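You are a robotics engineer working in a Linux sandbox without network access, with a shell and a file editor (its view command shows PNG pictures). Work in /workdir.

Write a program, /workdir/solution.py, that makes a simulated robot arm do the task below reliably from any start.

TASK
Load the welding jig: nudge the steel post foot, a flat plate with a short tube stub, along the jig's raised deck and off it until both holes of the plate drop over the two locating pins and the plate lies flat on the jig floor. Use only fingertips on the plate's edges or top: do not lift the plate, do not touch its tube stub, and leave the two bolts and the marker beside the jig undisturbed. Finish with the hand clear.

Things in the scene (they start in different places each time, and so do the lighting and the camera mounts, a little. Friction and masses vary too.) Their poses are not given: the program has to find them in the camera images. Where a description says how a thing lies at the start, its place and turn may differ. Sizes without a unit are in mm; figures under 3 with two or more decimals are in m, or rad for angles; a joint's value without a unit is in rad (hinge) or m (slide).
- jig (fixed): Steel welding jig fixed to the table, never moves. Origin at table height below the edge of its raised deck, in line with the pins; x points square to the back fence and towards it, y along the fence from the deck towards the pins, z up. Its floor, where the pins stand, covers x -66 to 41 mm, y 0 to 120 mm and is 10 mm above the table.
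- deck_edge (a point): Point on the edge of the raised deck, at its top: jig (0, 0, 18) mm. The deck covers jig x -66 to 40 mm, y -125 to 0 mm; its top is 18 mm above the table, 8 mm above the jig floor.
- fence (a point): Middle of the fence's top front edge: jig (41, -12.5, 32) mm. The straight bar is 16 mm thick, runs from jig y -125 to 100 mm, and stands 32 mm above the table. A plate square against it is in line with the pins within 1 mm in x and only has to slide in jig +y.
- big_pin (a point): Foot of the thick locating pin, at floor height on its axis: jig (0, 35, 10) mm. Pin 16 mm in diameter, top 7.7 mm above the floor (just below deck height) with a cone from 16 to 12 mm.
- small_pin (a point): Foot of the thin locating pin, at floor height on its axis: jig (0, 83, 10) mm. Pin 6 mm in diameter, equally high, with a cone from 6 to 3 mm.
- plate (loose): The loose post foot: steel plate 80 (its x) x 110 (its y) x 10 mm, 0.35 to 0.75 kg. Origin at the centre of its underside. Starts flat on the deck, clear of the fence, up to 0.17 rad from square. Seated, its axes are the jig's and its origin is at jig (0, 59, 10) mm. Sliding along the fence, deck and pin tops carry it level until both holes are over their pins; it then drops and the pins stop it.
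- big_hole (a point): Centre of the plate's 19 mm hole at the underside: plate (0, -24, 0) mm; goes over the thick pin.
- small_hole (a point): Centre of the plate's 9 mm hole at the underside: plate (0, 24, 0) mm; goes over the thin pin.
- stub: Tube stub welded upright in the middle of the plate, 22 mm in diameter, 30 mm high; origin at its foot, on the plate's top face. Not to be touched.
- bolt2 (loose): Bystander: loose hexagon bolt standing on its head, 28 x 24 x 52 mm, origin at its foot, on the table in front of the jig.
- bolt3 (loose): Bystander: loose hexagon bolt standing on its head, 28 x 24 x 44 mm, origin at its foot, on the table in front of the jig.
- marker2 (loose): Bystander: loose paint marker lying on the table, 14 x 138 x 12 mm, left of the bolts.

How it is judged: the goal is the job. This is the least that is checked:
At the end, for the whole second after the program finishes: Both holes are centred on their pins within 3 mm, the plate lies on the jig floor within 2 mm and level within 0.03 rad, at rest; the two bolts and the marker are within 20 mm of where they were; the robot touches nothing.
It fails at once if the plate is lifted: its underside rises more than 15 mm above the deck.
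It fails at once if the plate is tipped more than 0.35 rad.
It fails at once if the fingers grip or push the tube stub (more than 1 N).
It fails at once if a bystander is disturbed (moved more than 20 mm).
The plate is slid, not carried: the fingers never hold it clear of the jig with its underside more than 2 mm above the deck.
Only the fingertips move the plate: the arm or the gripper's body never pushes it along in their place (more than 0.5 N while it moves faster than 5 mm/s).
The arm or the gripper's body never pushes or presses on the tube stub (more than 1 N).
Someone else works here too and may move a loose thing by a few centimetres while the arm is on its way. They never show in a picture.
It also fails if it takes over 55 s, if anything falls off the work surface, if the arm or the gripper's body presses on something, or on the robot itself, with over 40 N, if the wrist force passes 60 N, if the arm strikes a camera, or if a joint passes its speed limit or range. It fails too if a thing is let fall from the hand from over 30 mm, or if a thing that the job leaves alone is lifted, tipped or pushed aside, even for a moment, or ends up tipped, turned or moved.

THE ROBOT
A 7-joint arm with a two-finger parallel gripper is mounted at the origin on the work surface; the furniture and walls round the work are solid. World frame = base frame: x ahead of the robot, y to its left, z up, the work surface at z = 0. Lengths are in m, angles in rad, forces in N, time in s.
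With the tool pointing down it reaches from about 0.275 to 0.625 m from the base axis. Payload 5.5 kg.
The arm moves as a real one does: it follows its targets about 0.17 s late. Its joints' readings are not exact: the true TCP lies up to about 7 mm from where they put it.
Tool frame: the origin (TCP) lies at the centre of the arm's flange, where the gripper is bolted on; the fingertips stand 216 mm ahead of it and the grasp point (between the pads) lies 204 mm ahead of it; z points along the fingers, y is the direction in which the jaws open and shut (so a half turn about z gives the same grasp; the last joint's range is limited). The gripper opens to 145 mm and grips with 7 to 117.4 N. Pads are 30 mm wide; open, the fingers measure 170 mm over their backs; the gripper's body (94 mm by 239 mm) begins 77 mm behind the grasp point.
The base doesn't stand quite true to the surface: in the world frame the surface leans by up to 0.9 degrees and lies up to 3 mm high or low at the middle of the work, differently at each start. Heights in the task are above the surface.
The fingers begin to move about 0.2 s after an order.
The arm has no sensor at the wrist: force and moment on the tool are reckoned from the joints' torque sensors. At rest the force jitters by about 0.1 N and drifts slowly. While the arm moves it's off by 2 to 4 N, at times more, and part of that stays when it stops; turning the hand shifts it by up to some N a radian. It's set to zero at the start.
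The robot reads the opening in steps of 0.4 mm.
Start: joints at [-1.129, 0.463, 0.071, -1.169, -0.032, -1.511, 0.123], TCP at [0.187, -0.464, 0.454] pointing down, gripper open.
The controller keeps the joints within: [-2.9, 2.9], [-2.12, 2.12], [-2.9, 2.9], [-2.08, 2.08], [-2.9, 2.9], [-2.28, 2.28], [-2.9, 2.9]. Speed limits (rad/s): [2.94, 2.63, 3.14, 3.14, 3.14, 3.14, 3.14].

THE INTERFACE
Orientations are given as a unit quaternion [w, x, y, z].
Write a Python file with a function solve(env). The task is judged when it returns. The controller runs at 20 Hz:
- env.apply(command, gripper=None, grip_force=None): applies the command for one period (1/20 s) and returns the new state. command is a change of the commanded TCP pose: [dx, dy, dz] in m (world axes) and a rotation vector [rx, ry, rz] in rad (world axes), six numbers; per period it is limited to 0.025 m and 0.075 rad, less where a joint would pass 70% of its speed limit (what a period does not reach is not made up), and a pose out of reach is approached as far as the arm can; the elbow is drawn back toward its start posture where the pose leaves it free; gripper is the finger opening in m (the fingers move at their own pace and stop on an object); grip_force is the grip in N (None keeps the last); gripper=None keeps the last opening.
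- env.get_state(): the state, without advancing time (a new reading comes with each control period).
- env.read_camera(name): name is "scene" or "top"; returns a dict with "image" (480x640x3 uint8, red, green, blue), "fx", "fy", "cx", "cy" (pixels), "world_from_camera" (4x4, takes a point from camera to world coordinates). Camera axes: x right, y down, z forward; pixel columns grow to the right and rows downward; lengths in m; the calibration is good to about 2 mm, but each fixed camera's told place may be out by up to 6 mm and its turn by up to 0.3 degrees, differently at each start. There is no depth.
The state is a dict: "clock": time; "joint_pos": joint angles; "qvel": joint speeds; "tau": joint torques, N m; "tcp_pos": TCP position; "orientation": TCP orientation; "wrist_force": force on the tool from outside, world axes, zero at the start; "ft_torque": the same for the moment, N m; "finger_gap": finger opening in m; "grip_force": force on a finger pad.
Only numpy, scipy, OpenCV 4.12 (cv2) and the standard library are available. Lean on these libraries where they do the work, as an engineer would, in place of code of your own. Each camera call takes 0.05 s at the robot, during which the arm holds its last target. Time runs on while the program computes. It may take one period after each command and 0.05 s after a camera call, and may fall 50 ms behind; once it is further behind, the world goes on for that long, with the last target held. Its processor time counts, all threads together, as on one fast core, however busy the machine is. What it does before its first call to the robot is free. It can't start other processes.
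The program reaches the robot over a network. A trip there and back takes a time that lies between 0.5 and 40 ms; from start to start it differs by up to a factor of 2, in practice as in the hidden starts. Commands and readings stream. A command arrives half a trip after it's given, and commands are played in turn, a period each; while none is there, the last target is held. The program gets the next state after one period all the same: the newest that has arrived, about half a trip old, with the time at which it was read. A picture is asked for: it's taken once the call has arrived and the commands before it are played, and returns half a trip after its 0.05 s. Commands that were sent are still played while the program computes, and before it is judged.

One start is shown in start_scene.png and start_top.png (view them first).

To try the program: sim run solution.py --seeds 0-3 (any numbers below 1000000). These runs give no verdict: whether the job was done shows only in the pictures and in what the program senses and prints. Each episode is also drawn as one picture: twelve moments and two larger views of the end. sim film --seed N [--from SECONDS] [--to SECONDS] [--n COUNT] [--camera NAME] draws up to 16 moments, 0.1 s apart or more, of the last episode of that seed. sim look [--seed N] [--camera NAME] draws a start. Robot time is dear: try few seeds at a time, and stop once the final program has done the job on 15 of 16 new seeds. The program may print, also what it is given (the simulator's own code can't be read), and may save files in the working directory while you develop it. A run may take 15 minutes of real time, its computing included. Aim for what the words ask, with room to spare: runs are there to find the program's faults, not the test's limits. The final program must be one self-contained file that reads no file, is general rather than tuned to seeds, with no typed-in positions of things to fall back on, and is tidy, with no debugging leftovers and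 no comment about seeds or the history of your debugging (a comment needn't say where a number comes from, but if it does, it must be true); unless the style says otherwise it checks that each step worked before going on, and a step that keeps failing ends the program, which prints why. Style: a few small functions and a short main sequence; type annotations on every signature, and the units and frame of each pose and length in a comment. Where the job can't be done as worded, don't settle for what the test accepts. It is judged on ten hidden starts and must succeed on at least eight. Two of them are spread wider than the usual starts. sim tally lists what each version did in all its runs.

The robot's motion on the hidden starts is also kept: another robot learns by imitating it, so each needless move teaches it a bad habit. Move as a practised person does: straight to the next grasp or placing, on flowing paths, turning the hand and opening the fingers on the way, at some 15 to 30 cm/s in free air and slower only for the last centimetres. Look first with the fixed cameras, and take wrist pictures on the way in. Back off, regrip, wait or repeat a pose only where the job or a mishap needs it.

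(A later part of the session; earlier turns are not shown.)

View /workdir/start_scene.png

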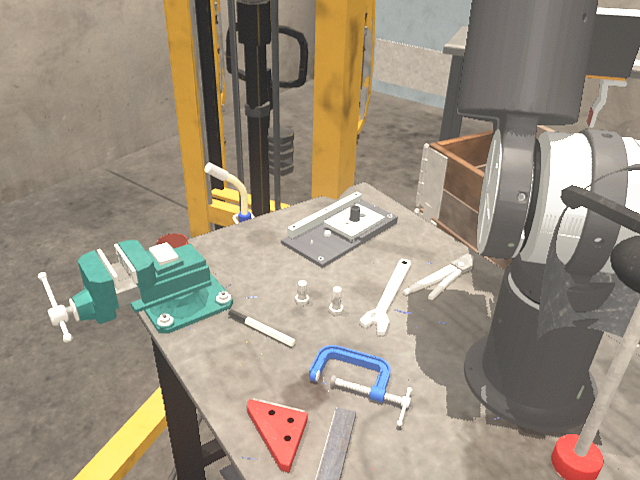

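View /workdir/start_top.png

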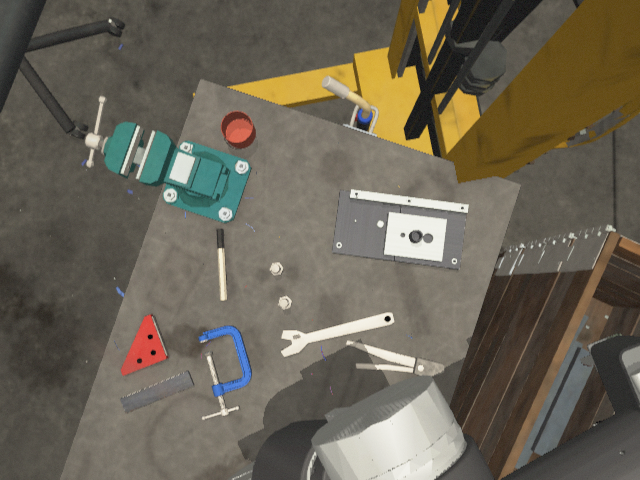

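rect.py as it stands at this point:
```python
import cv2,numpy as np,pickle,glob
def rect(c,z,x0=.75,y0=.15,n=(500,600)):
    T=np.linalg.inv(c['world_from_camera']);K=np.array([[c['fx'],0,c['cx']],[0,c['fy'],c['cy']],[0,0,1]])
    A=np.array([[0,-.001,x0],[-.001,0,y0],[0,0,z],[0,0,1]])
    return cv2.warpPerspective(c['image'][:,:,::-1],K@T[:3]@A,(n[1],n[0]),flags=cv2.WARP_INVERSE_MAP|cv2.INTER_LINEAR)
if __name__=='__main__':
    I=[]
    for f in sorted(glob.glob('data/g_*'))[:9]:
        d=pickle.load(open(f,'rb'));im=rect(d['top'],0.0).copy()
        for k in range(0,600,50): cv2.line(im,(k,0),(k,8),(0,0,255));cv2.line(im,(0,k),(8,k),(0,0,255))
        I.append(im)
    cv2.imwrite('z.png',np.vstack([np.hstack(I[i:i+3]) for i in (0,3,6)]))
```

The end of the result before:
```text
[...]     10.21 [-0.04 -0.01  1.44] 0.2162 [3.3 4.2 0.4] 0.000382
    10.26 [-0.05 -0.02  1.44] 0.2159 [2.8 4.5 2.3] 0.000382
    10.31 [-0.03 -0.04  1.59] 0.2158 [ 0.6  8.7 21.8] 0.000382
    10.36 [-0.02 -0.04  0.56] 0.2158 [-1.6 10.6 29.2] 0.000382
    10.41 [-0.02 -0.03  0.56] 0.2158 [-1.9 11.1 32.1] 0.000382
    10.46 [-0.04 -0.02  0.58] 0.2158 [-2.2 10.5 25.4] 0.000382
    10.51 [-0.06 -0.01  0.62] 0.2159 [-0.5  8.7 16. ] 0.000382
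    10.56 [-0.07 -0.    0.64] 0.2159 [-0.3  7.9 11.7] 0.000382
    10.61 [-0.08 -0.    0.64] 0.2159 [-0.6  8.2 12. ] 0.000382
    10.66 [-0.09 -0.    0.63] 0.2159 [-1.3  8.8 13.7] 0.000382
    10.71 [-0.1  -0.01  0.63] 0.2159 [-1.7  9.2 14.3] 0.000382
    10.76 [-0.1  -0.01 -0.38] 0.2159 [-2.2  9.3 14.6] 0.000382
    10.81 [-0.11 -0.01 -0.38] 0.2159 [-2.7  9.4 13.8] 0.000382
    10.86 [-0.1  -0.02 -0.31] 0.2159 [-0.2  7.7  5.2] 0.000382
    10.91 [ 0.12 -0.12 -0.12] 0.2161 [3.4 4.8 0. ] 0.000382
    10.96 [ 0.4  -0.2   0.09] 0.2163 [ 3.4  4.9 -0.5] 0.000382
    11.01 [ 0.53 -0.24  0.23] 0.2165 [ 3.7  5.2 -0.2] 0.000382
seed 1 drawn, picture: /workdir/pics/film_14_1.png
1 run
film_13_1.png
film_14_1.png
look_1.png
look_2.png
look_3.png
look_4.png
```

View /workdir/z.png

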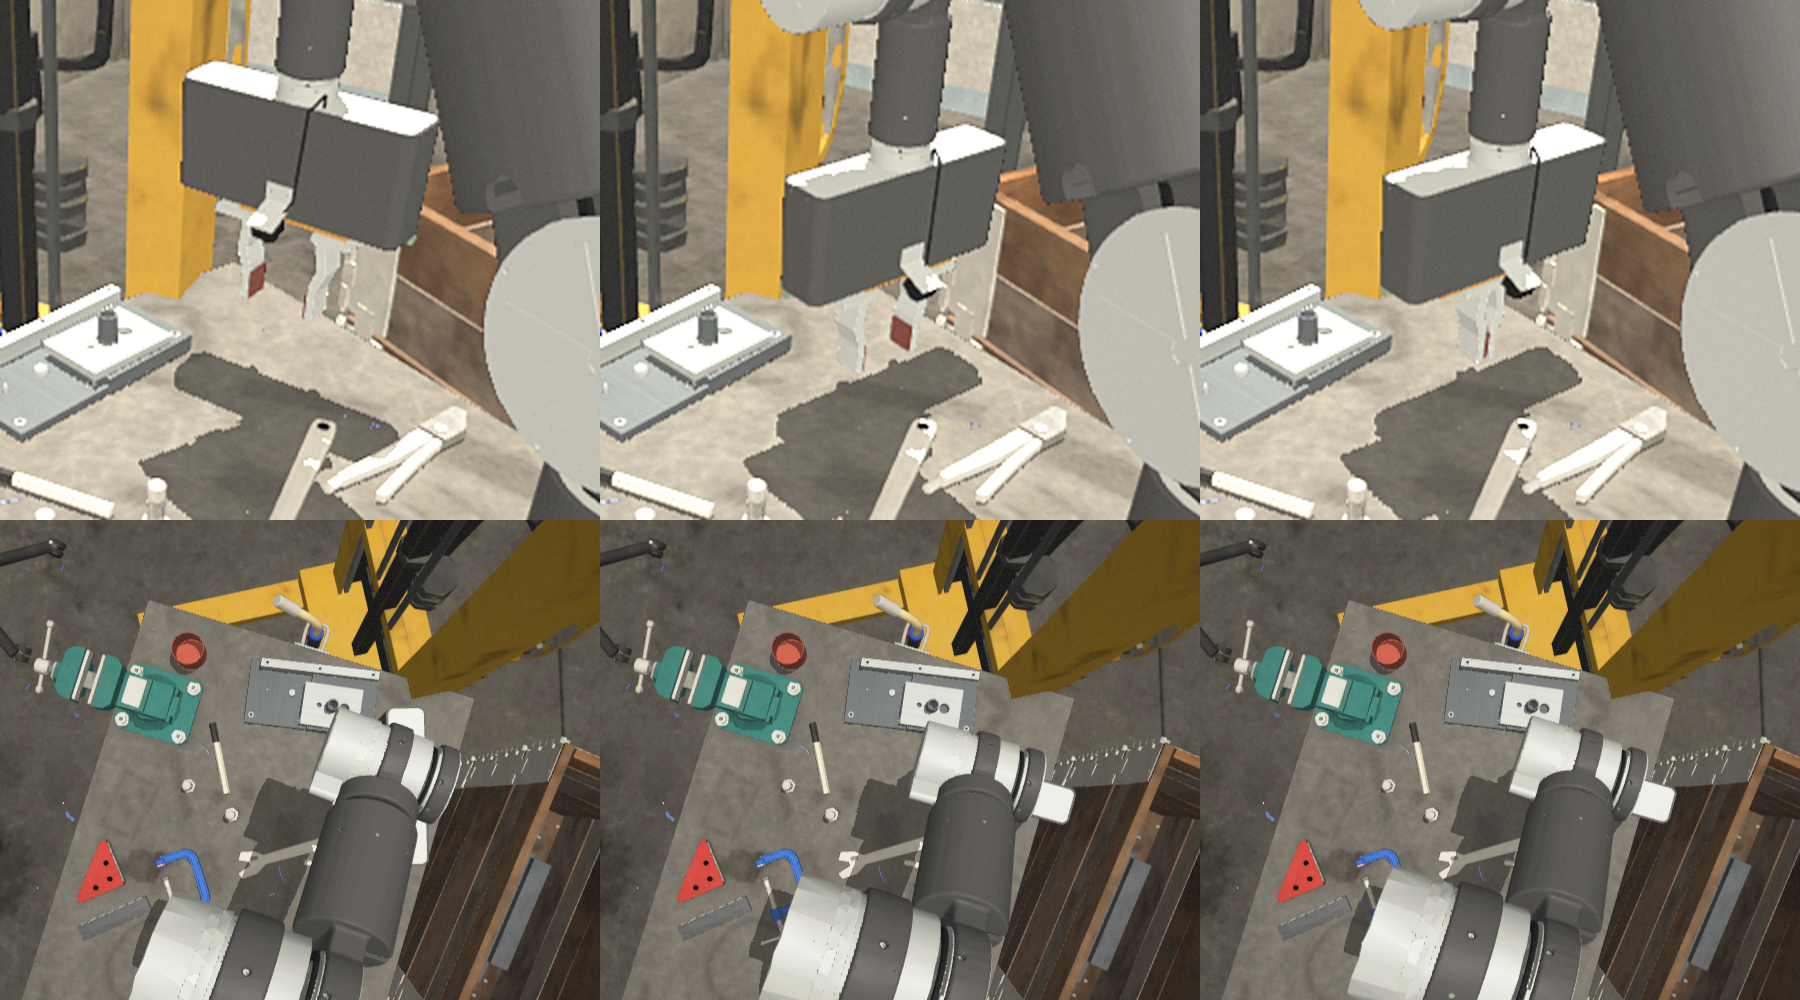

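```bash
cd /workdir; cat > vis.py <<'E'
from __future__ import annotations
from dataclasses import dataclass
import cv2
import numpy as np
from scipy.optimize import least_squares
from scipy.spatial.transform import Rotation

Array = np.ndarray
cv2.setNumThreads(1)
DECK_Z, FLOOR_Z, THICK = 0.018, 0.010, 0.010

def outline(x0, x1, y0, y1, z):
    c = np.array([[x0, y0, z], [x1, y0, z], [x1, y1, z], [x0, y1, z]])
    return np.stack([c, np.roll(c, -1, axis=0)], axis=1)

FENCE = outline(0.041, 0.057, -0.125, 0.100, 0.032)
PLATE = outline(-0.040, 0.040, -0.055, 0.055, THICK)
FOOT = outline(-0.066, 0.057, -0.125, 0.120, 0.0)[2:, ::-1]

def pose(x, y, z, yaw, roll=0.0, pitch=0.0):
    m = np.eye(4)
    m[:3, :3] = Rotation.from_euler("ZYX", [yaw, pitch, roll]).as_matrix()
    m[:3, 3] = x, y, z
    return m

def transform(m, p):
    return p @ m[:3, :3].T + m[:3, 3]

@dataclass
class View:
    grey: Array
    matrix: Array
    def project(self, p):
        q = transform(self.matrix, p)
        return q[..., :2] / q[..., 2:]

def view(c):
    k = np.array([[c["fx"], 0, c["cx"]], [0, c["fy"], c["cy"]], [0, 0, 1]])
    return View(c["image"].min(axis=2).astype(np.float32), k @ np.linalg.inv(c["world_from_camera"])[:3])

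def search(v, edges, frame, reach, yaws, cell):
    lo, hi = edges.min((0, 1)), edges.max((0, 1))
    n = int(reach / cell)
    w, h = np.round((hi - lo)[:2] / cell).astype(int)
    best = (-np.inf,)
    for yaw in yaws:
        turned = frame @ pose(0, 0, 0, yaw)
        grid = np.array([[cell, 0, lo[0] - n * cell], [0, cell, lo[1] - n * cell], [0, 0, hi[2]], [0, 0, 1]])
        flat = cv2.warpPerspective(v.grey, v.matrix @ turned @ grid, (w + 2 * n + 1, h + 2 * n + 1),
                                   flags=cv2.WARP_INVERSE_MAP | cv2.INTER_LINEAR, borderMode=cv2.BORDER_REPLICATE)
        gx = cv2.boxFilter(np.tanh(cv2.Sobel(flat, -1, 1, 0) / 200), -1, (1, h), anchor=(0, 0), normalize=False)
        gy = cv2.boxFilter(np.tanh(cv2.Sobel(flat, -1, 0, 1) / 200), -1, (w, 1), anchor=(0, 0), normalize=False)
        m = 2 * n + 1
        score = (gx[:m, :m] - gx[:m, w:] + gy[:m, :m] - gy[h:, :m]) / (2 * (w + h))
        _, top, _, (i, j) = cv2.minMaxLoc(score)
        if top > best[0]:
            best = (top, *transform(pose(0, 0, 0, yaw), np.array([i - n, j - n, 0]) * cell)[:2], yaw)
    return best

def edge_points(v, edges, frame, reach):
    t = np.linspace(0.06, 0.94, 24)[:, None, None]
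    keep = edges
    pts = (keep[:, 0] * (1 - t) + keep[:, 1] * t).reshape(-1, 3)
    along = np.tile(keep[:, 1] - keep[:, 0], (len(t), 1))
    px = v.project(transform(frame, pts))
    d = v.project(transform(frame, pts + 0.01 * along)) - px
    d /= np.linalg.norm(d, axis=1, keepdims=True)
    normal = np.c_[d[:, 1], -d[:, 0]]
    s = np.arange(-reach - 0.75, reach + 0.76, 0.125)
    prof = sum(cv2.remap(v.grey, (px[:, None] + k * d[:, None] + s[:, None] * normal[:, None]).astype(np.float32), None, cv2.INTER_LINEAR) for k in (-1, 0, 1)) / 3
    step, s = prof[:, 12:] - prof[:, :-12], s[6:-6]
    k = np.argmax(step * np.exp(-0.5 * (s / reach) ** 2), axis=1)
    ok = (step[np.arange(len(k)), k] > 12) & (np.abs(s[k]) < reach)
    return pts[ok], (px + s[k, None] * normal)[ok], normal[ok]

def fit(parts, guess, sigma):
    """parts(q) -> list of (view, edges, frame, shift)"""
    q = guess
    for reach in (3.0, 2.0, 1.5):
        seen = [edge_points(v, e, f, reach) for v, e, f in parts(q)]
        def misfit(p):
            return np.concatenate([((v.project(transform(f, pts)) - px) * n).sum(1) for (v, _, f), (pts, px, n) in zip(parts(p), seen)])
        q = least_squares(lambda p: np.r_[misfit(p), 0.3*(p - guess) / sigma], q, x_scale=sigma, loss="soft_l1", f_scale=0.3, max_nfev=8).x
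    return q, np.sum(np.abs(misfit(q)) < 0.6) / sum(24 * len(e) for _, e, _ in parts(q))
E
cat > t1.py <<'E'
from vis import *
import pickle,glob,time
np.set_printoptions(precision=1,suppress=True,linewidth=200)
ims=[]
def draw(v,img,items,c):
    S=6;o=np.round(v.project(c)).astype(int)-[75,50]
    im=cv2.resize(np.ascontiguousarray(img[o[1]:o[1]+100,o[0]:o[0]+150,::-1]),None,fx=S,fy=S,interpolation=cv2.INTER_CUBIC)
    for e,f in items:
        for a,b in (v.project(transform(f,e))-o+.5)*S-.5: cv2.line(im,tuple(np.round(a).astype(int)),tuple(np.round(b).astype(int)),(0,0,255),1)
    return im
for f in sorted(glob.glob('data/g_*')):
    d=pickle.load(open(f,'rb'));T,S=view(d['top']),view(d['scene'])
    t=time.process_time()
    sc,x,y,a=search(T,FENCE,pose(.45,0,0,0),.35,np.arange(-1.2,1.2,.04),.004)
    t1=time.process_time()-t
    g=np.array([x+.45,y,a]);sg=np.array([.02,.02,.1])
    qt,ft=fit(lambda q:[(T,FENCE,pose(q[0],q[1],0,q[2]))],g,sg)
    J=pose(qt[0],qt[1],0,qt[2])
    s2,x,y,a=search(S,FENCE,J,.03,[0],.002)
    g=np.r_[transform(J,np.array([x,y,0]))[:2],qt[2]]
    qs,fs=fit(lambda q:[(S,FENCE,pose(q[0],q[1],0,q[2]))],g,sg)
    Js=pose(qs[0],qs[1],0,qs[2])
    out=[]
    for v,j in ((T,J),(S,Js)):
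        t=time.process_time()
        s3,x,y,a=search(v,PLATE,j@pose(0,0,DECK_Z,0),.09,np.arange(-.4,.41,.08),.002)
        q,fp=fit(lambda q:[(v,PLATE,j@pose(q[0],q[1],DECK_Z,q[2]))],np.array([x,y,a]),sg)
        out.append((s3,q,fp,time.process_time()-t))
    print(f[7:14],'%.2f %.2f %.2f %.2f t%.2f'%(sc,ft,s2,fs,t1),qt*1e3,(qs-qt)*1e3,*['| %.2f %s %.2f t%.3f'%(a,q*1e3,b,c) for a,q,b,c in out])
    ims.append(np.hstack([draw(v,d[n]['image'],[(FENCE,j),(FOOT,j),(PLATE,j@pose(o[1][0],o[1][1],DECK_Z,o[1][2]))],j[:3,3]) for v,n,j,o in ((T,'top',J,out[0]),(S,'scene',Js,out[1]))]))
cv2.imwrite('z.png',np.vstack(ims[:3]))
E
python3 t1.py
```

View /workdir/z.png

```text
3519530 0.97 1.00 0.61 0.83 t0.04 [ 543.4  -86.2 -340. ] [ 5.9  3.  -6.7] | 0.96 [ -22.5  -44.  -157. ] 1.00 t0.011 | 0.72 [ -21.9  -45.  -147.3] 0.82 t0.012
3559109 0.98 1.00 0.71 0.96 t0.04 [ 541.3  -95.5 -245.3] [ 2.9  6.2 -4.6] | 0.90 [ -22.7  -41.8 -116.1] 1.00 t0.011 | 0.66 [ -24.7  -41.1 -129.8] 0.80 t0.011
3575653 0.98 1.00 0.68 0.80 t0.04 [ 469.5  -53.  -394.8] [-13.6  17.  -19.2] | 0.95 [ -15.6  -29.6 -152.6] 1.00 t0.012 | 0.68 [ -13.3  -31.3 -160. ] 0.75 t0.012
3576299 0.98 1.00 0.61 0.74 t0.04 [ 452.9 -140.6 -185.2] [ 8.5 -1.9  6.2] | 0.90 [-11.8 -43.8 -42.4] 1.00 t0.012 | 0.55 [-43.9  82.8  -0.3] 0.68 t0.010
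3631167 0.97 1.00 0.91 1.00 t0.04 [ 592.5  -42.5 -187.7] [-14.9   6.1   3.8] | 0.93 [-13.6 -21.4 141.5] 0.97 t0.012 | 0.71 [-12.2 -22.2 136.2] 0.84 t0.012
3667406 0.97 1.00 0.59 1.00 t0.04 [ 455.7 -108.7 -351.4] [-10.5   7.  -24.5] | 0.92 [-19.6 -23.6 109.9] 0.99 t0.011 | 0.68 [-19.  -24.9 116.5] 0.81 t0.012
3741926 0.97 1.00 0.63 0.77 t0.04 [ 504.   -36.4 -304.5] [ 7.9  0.8 -1.3] | 0.93 [-10.2 -33.4 -58.5] 1.00 t0.013 | 0.53 [ -9.9 -34.9 -68. ] 0.56 t0.013
3755345 0.96 1.00 0.67 0.98 t0.04 [ 562.1  -31.  -420.4] [-10.7  -0.5 -13.7] | 0.94 [-12.6 -21.7  80.5] 0.98 t0.012 | 0.65 [-11.4 -23.6  86.1] 0.91 t0.013
3891063 0.98 1.00 0.67 0.75 t0.04 [ 468.   -39.1 -399.3] [ 8.6 -4.7 14.8] | 0.89 [ -15.3  -44.  -112.7] 1.00 t0.012 | 0.59 [ -15.1  -45.5 -120.2] 0.59 t0.013
3918439 0.95 0.91 0.90 0.99 t0.04 [ 571.3  -69.7 -136.3] [-0.2  3.   0.4] | 0.88 [-19.1 -42.1 -28.7] 1.00 t0.012 | 0.70 [-17.  -43.5 -27.6] 0.94 t0.010
```

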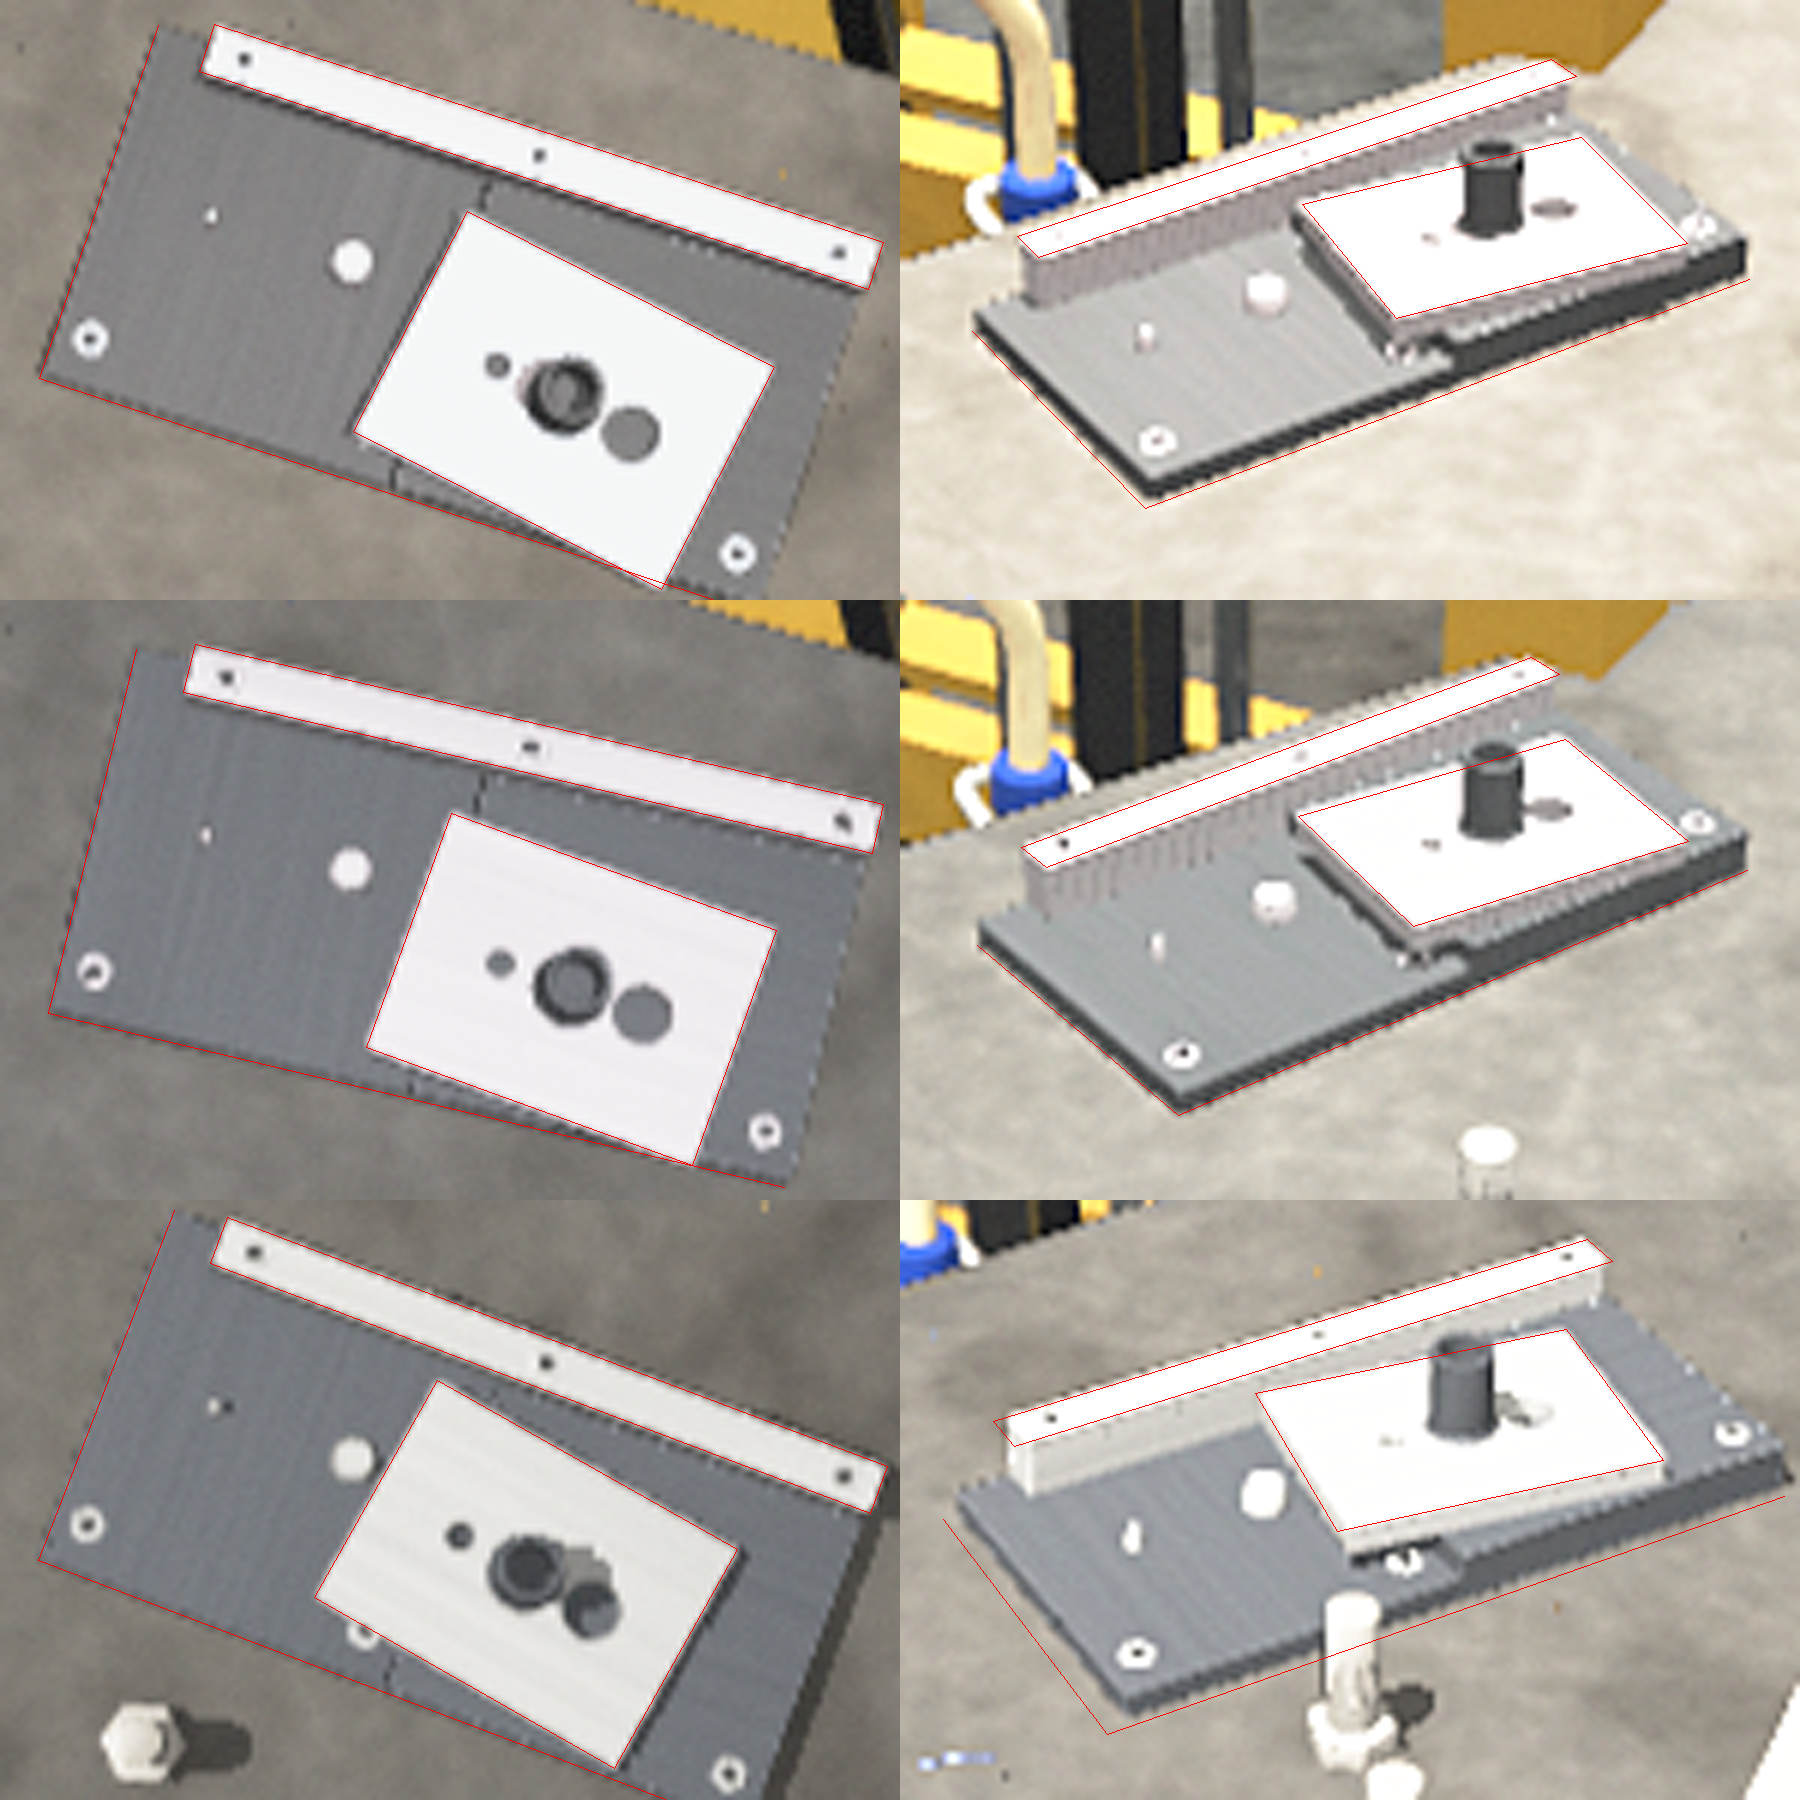

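```bash
cd /workdir; cat > t2.py <<'E'
from rect import *
I=[]
for k in ('3575653','3519530','3631167'):
    d=pickle.load(open(f'data/g_{k}.pkl','rb'))
    a=rect(d['top'],0.005,.75,.5,(750,900));b=rect(d['scene'],0.005,.75,.5,(750,900))
    g=lambda x:cv2.cvtColor(x,cv2.COLOR_BGR2GRAY)
    e=cv2.Canny(cv2.GaussianBlur(g(a),(0,0),1.2),30,70);b[e>0]=(0,0,255)
    I.append(b);print(d['scene']['world_from_camera'].round(3))
d=pickle.load(open(f'data/g_3575653.pkl','rb'))
I.append(cv2.resize(d['scene']['image'][170:295,260:410,::-1],(900,750),interpolation=cv2.INTER_NEAREST))
cv2.imwrite('z.png',np.vstack([np.hstack(I[:2]),np.hstack(I[2:])]))
E
python3 t2.py
```

View /workdir/z.png

```text
[[-0.793 -0.346  0.502 -0.091]
 [-0.61   0.459 -0.646  0.677]
 [-0.007 -0.818 -0.575  0.664]
 [ 0.     0.     0.     1.   ]]
[[-0.787 -0.327  0.524 -0.077]
 [-0.617  0.441 -0.652  0.704]
 [-0.018 -0.836 -0.549  0.66 ]
 [ 0.     0.     0.     1.   ]]
[[-0.817 -0.314  0.484 -0.081]
 [-0.577  0.437 -0.69   0.72 ]
 [ 0.005 -0.843 -0.538  0.651]
 [ 0.     0.     0.     1.   ]]
```

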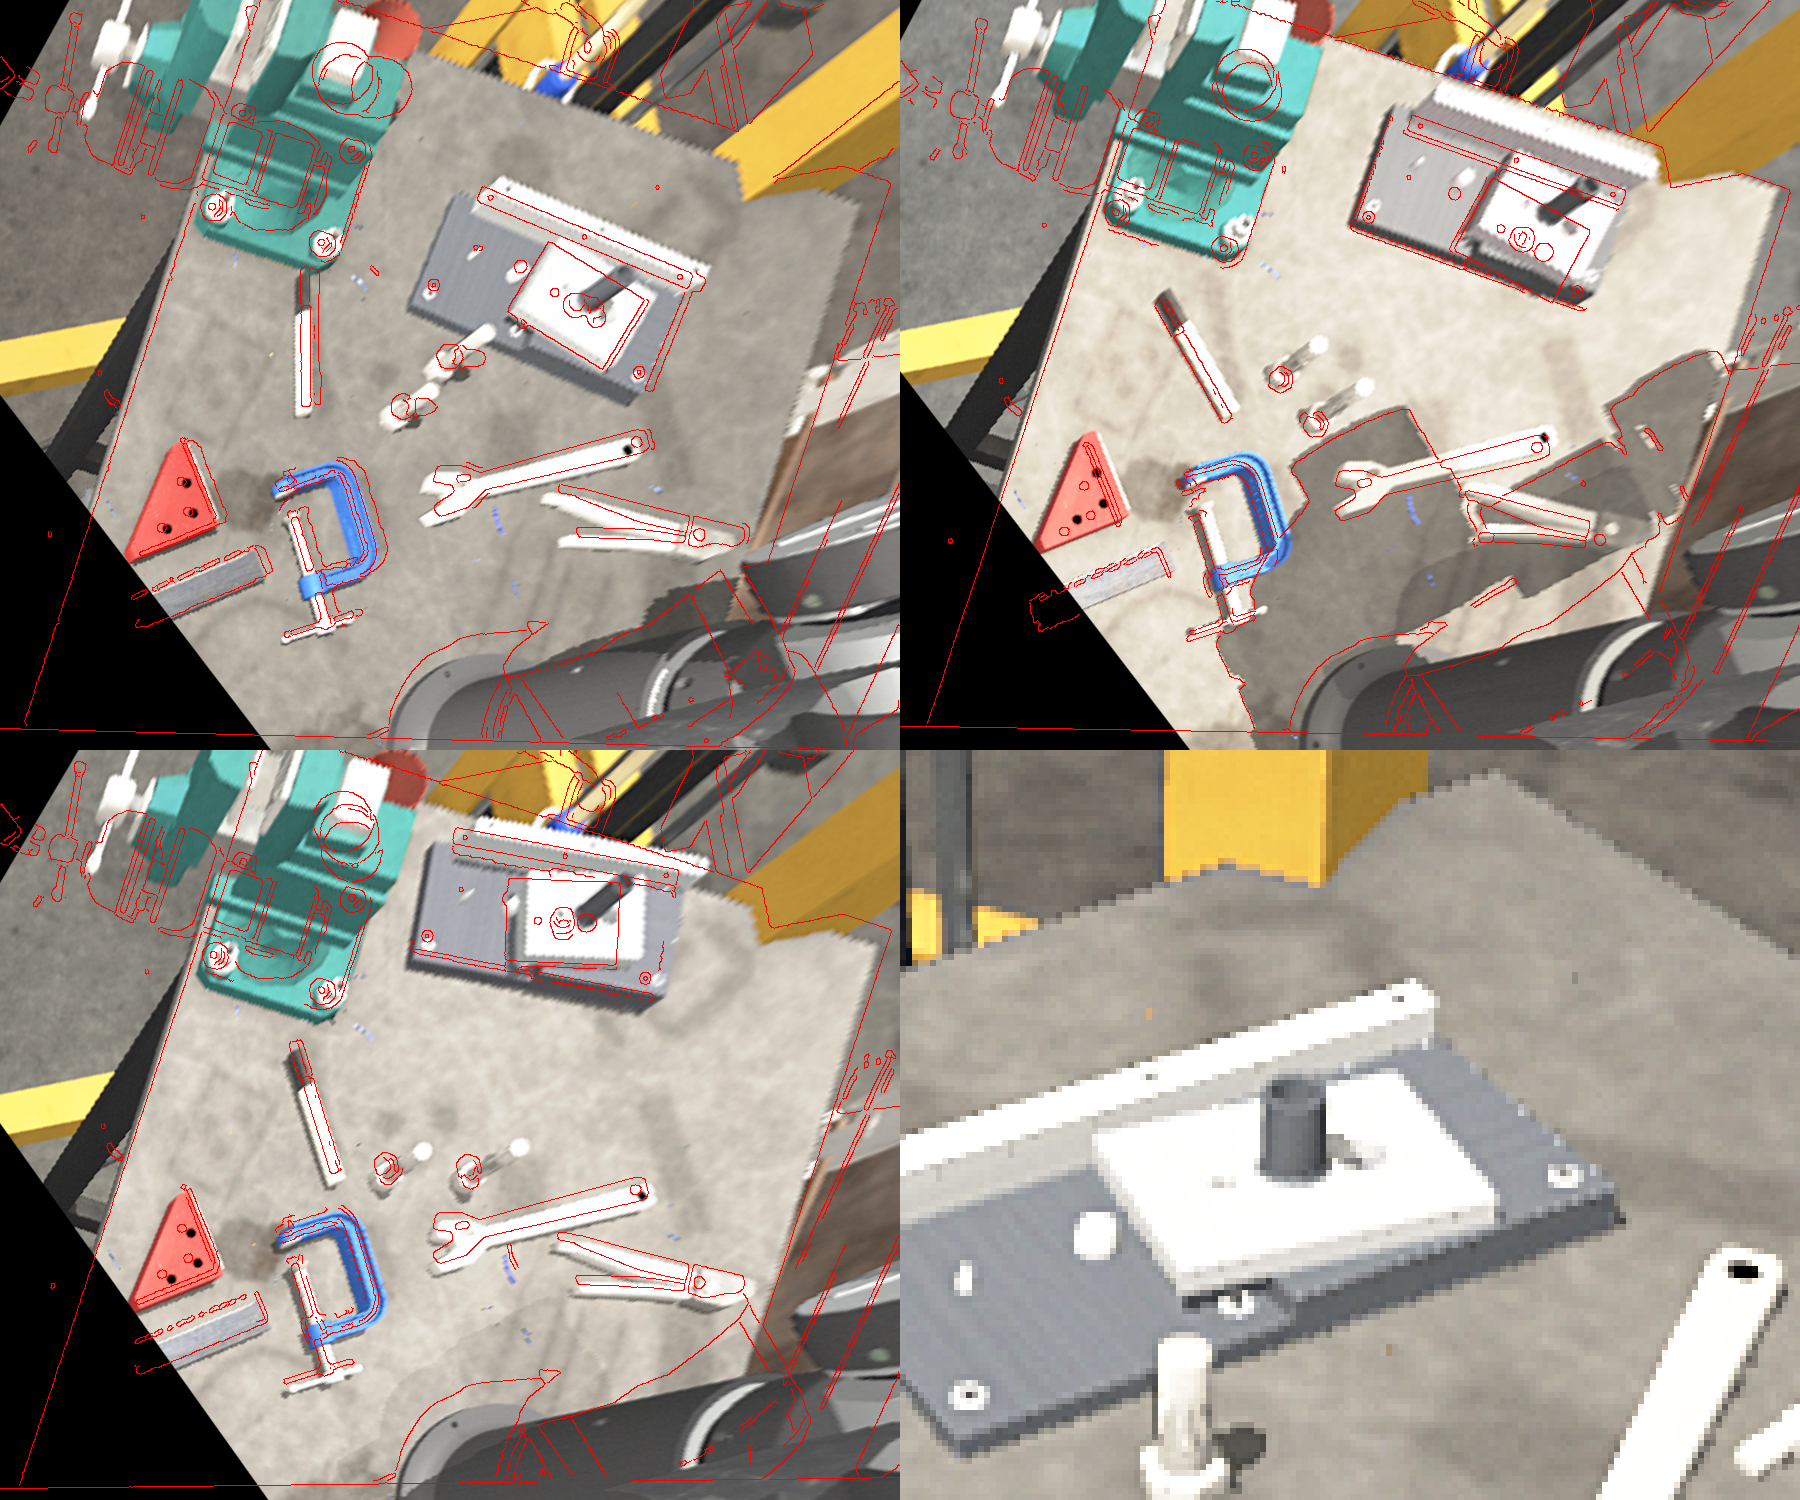

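```bash
cd /workdir; for s in $(seq 10 57); do f=$(sim look --seed $s --camera top | cut -d' ' -f2); mv $f data/look_$s.png; done; python3 -c "
import cv2,numpy as np
I=[cv2.putText(cv2.imread(f'data/look_{i}.png')[110:360,250:490].copy(),str(i),(3,15),0,.5,(0,255,255)) for i in range(10,58)]
cv2.imwrite('z.png',np.vstack([np.hstack(I[k:k+8]) for k in range(0,48,8)]))"
```

View /workdir/z.png

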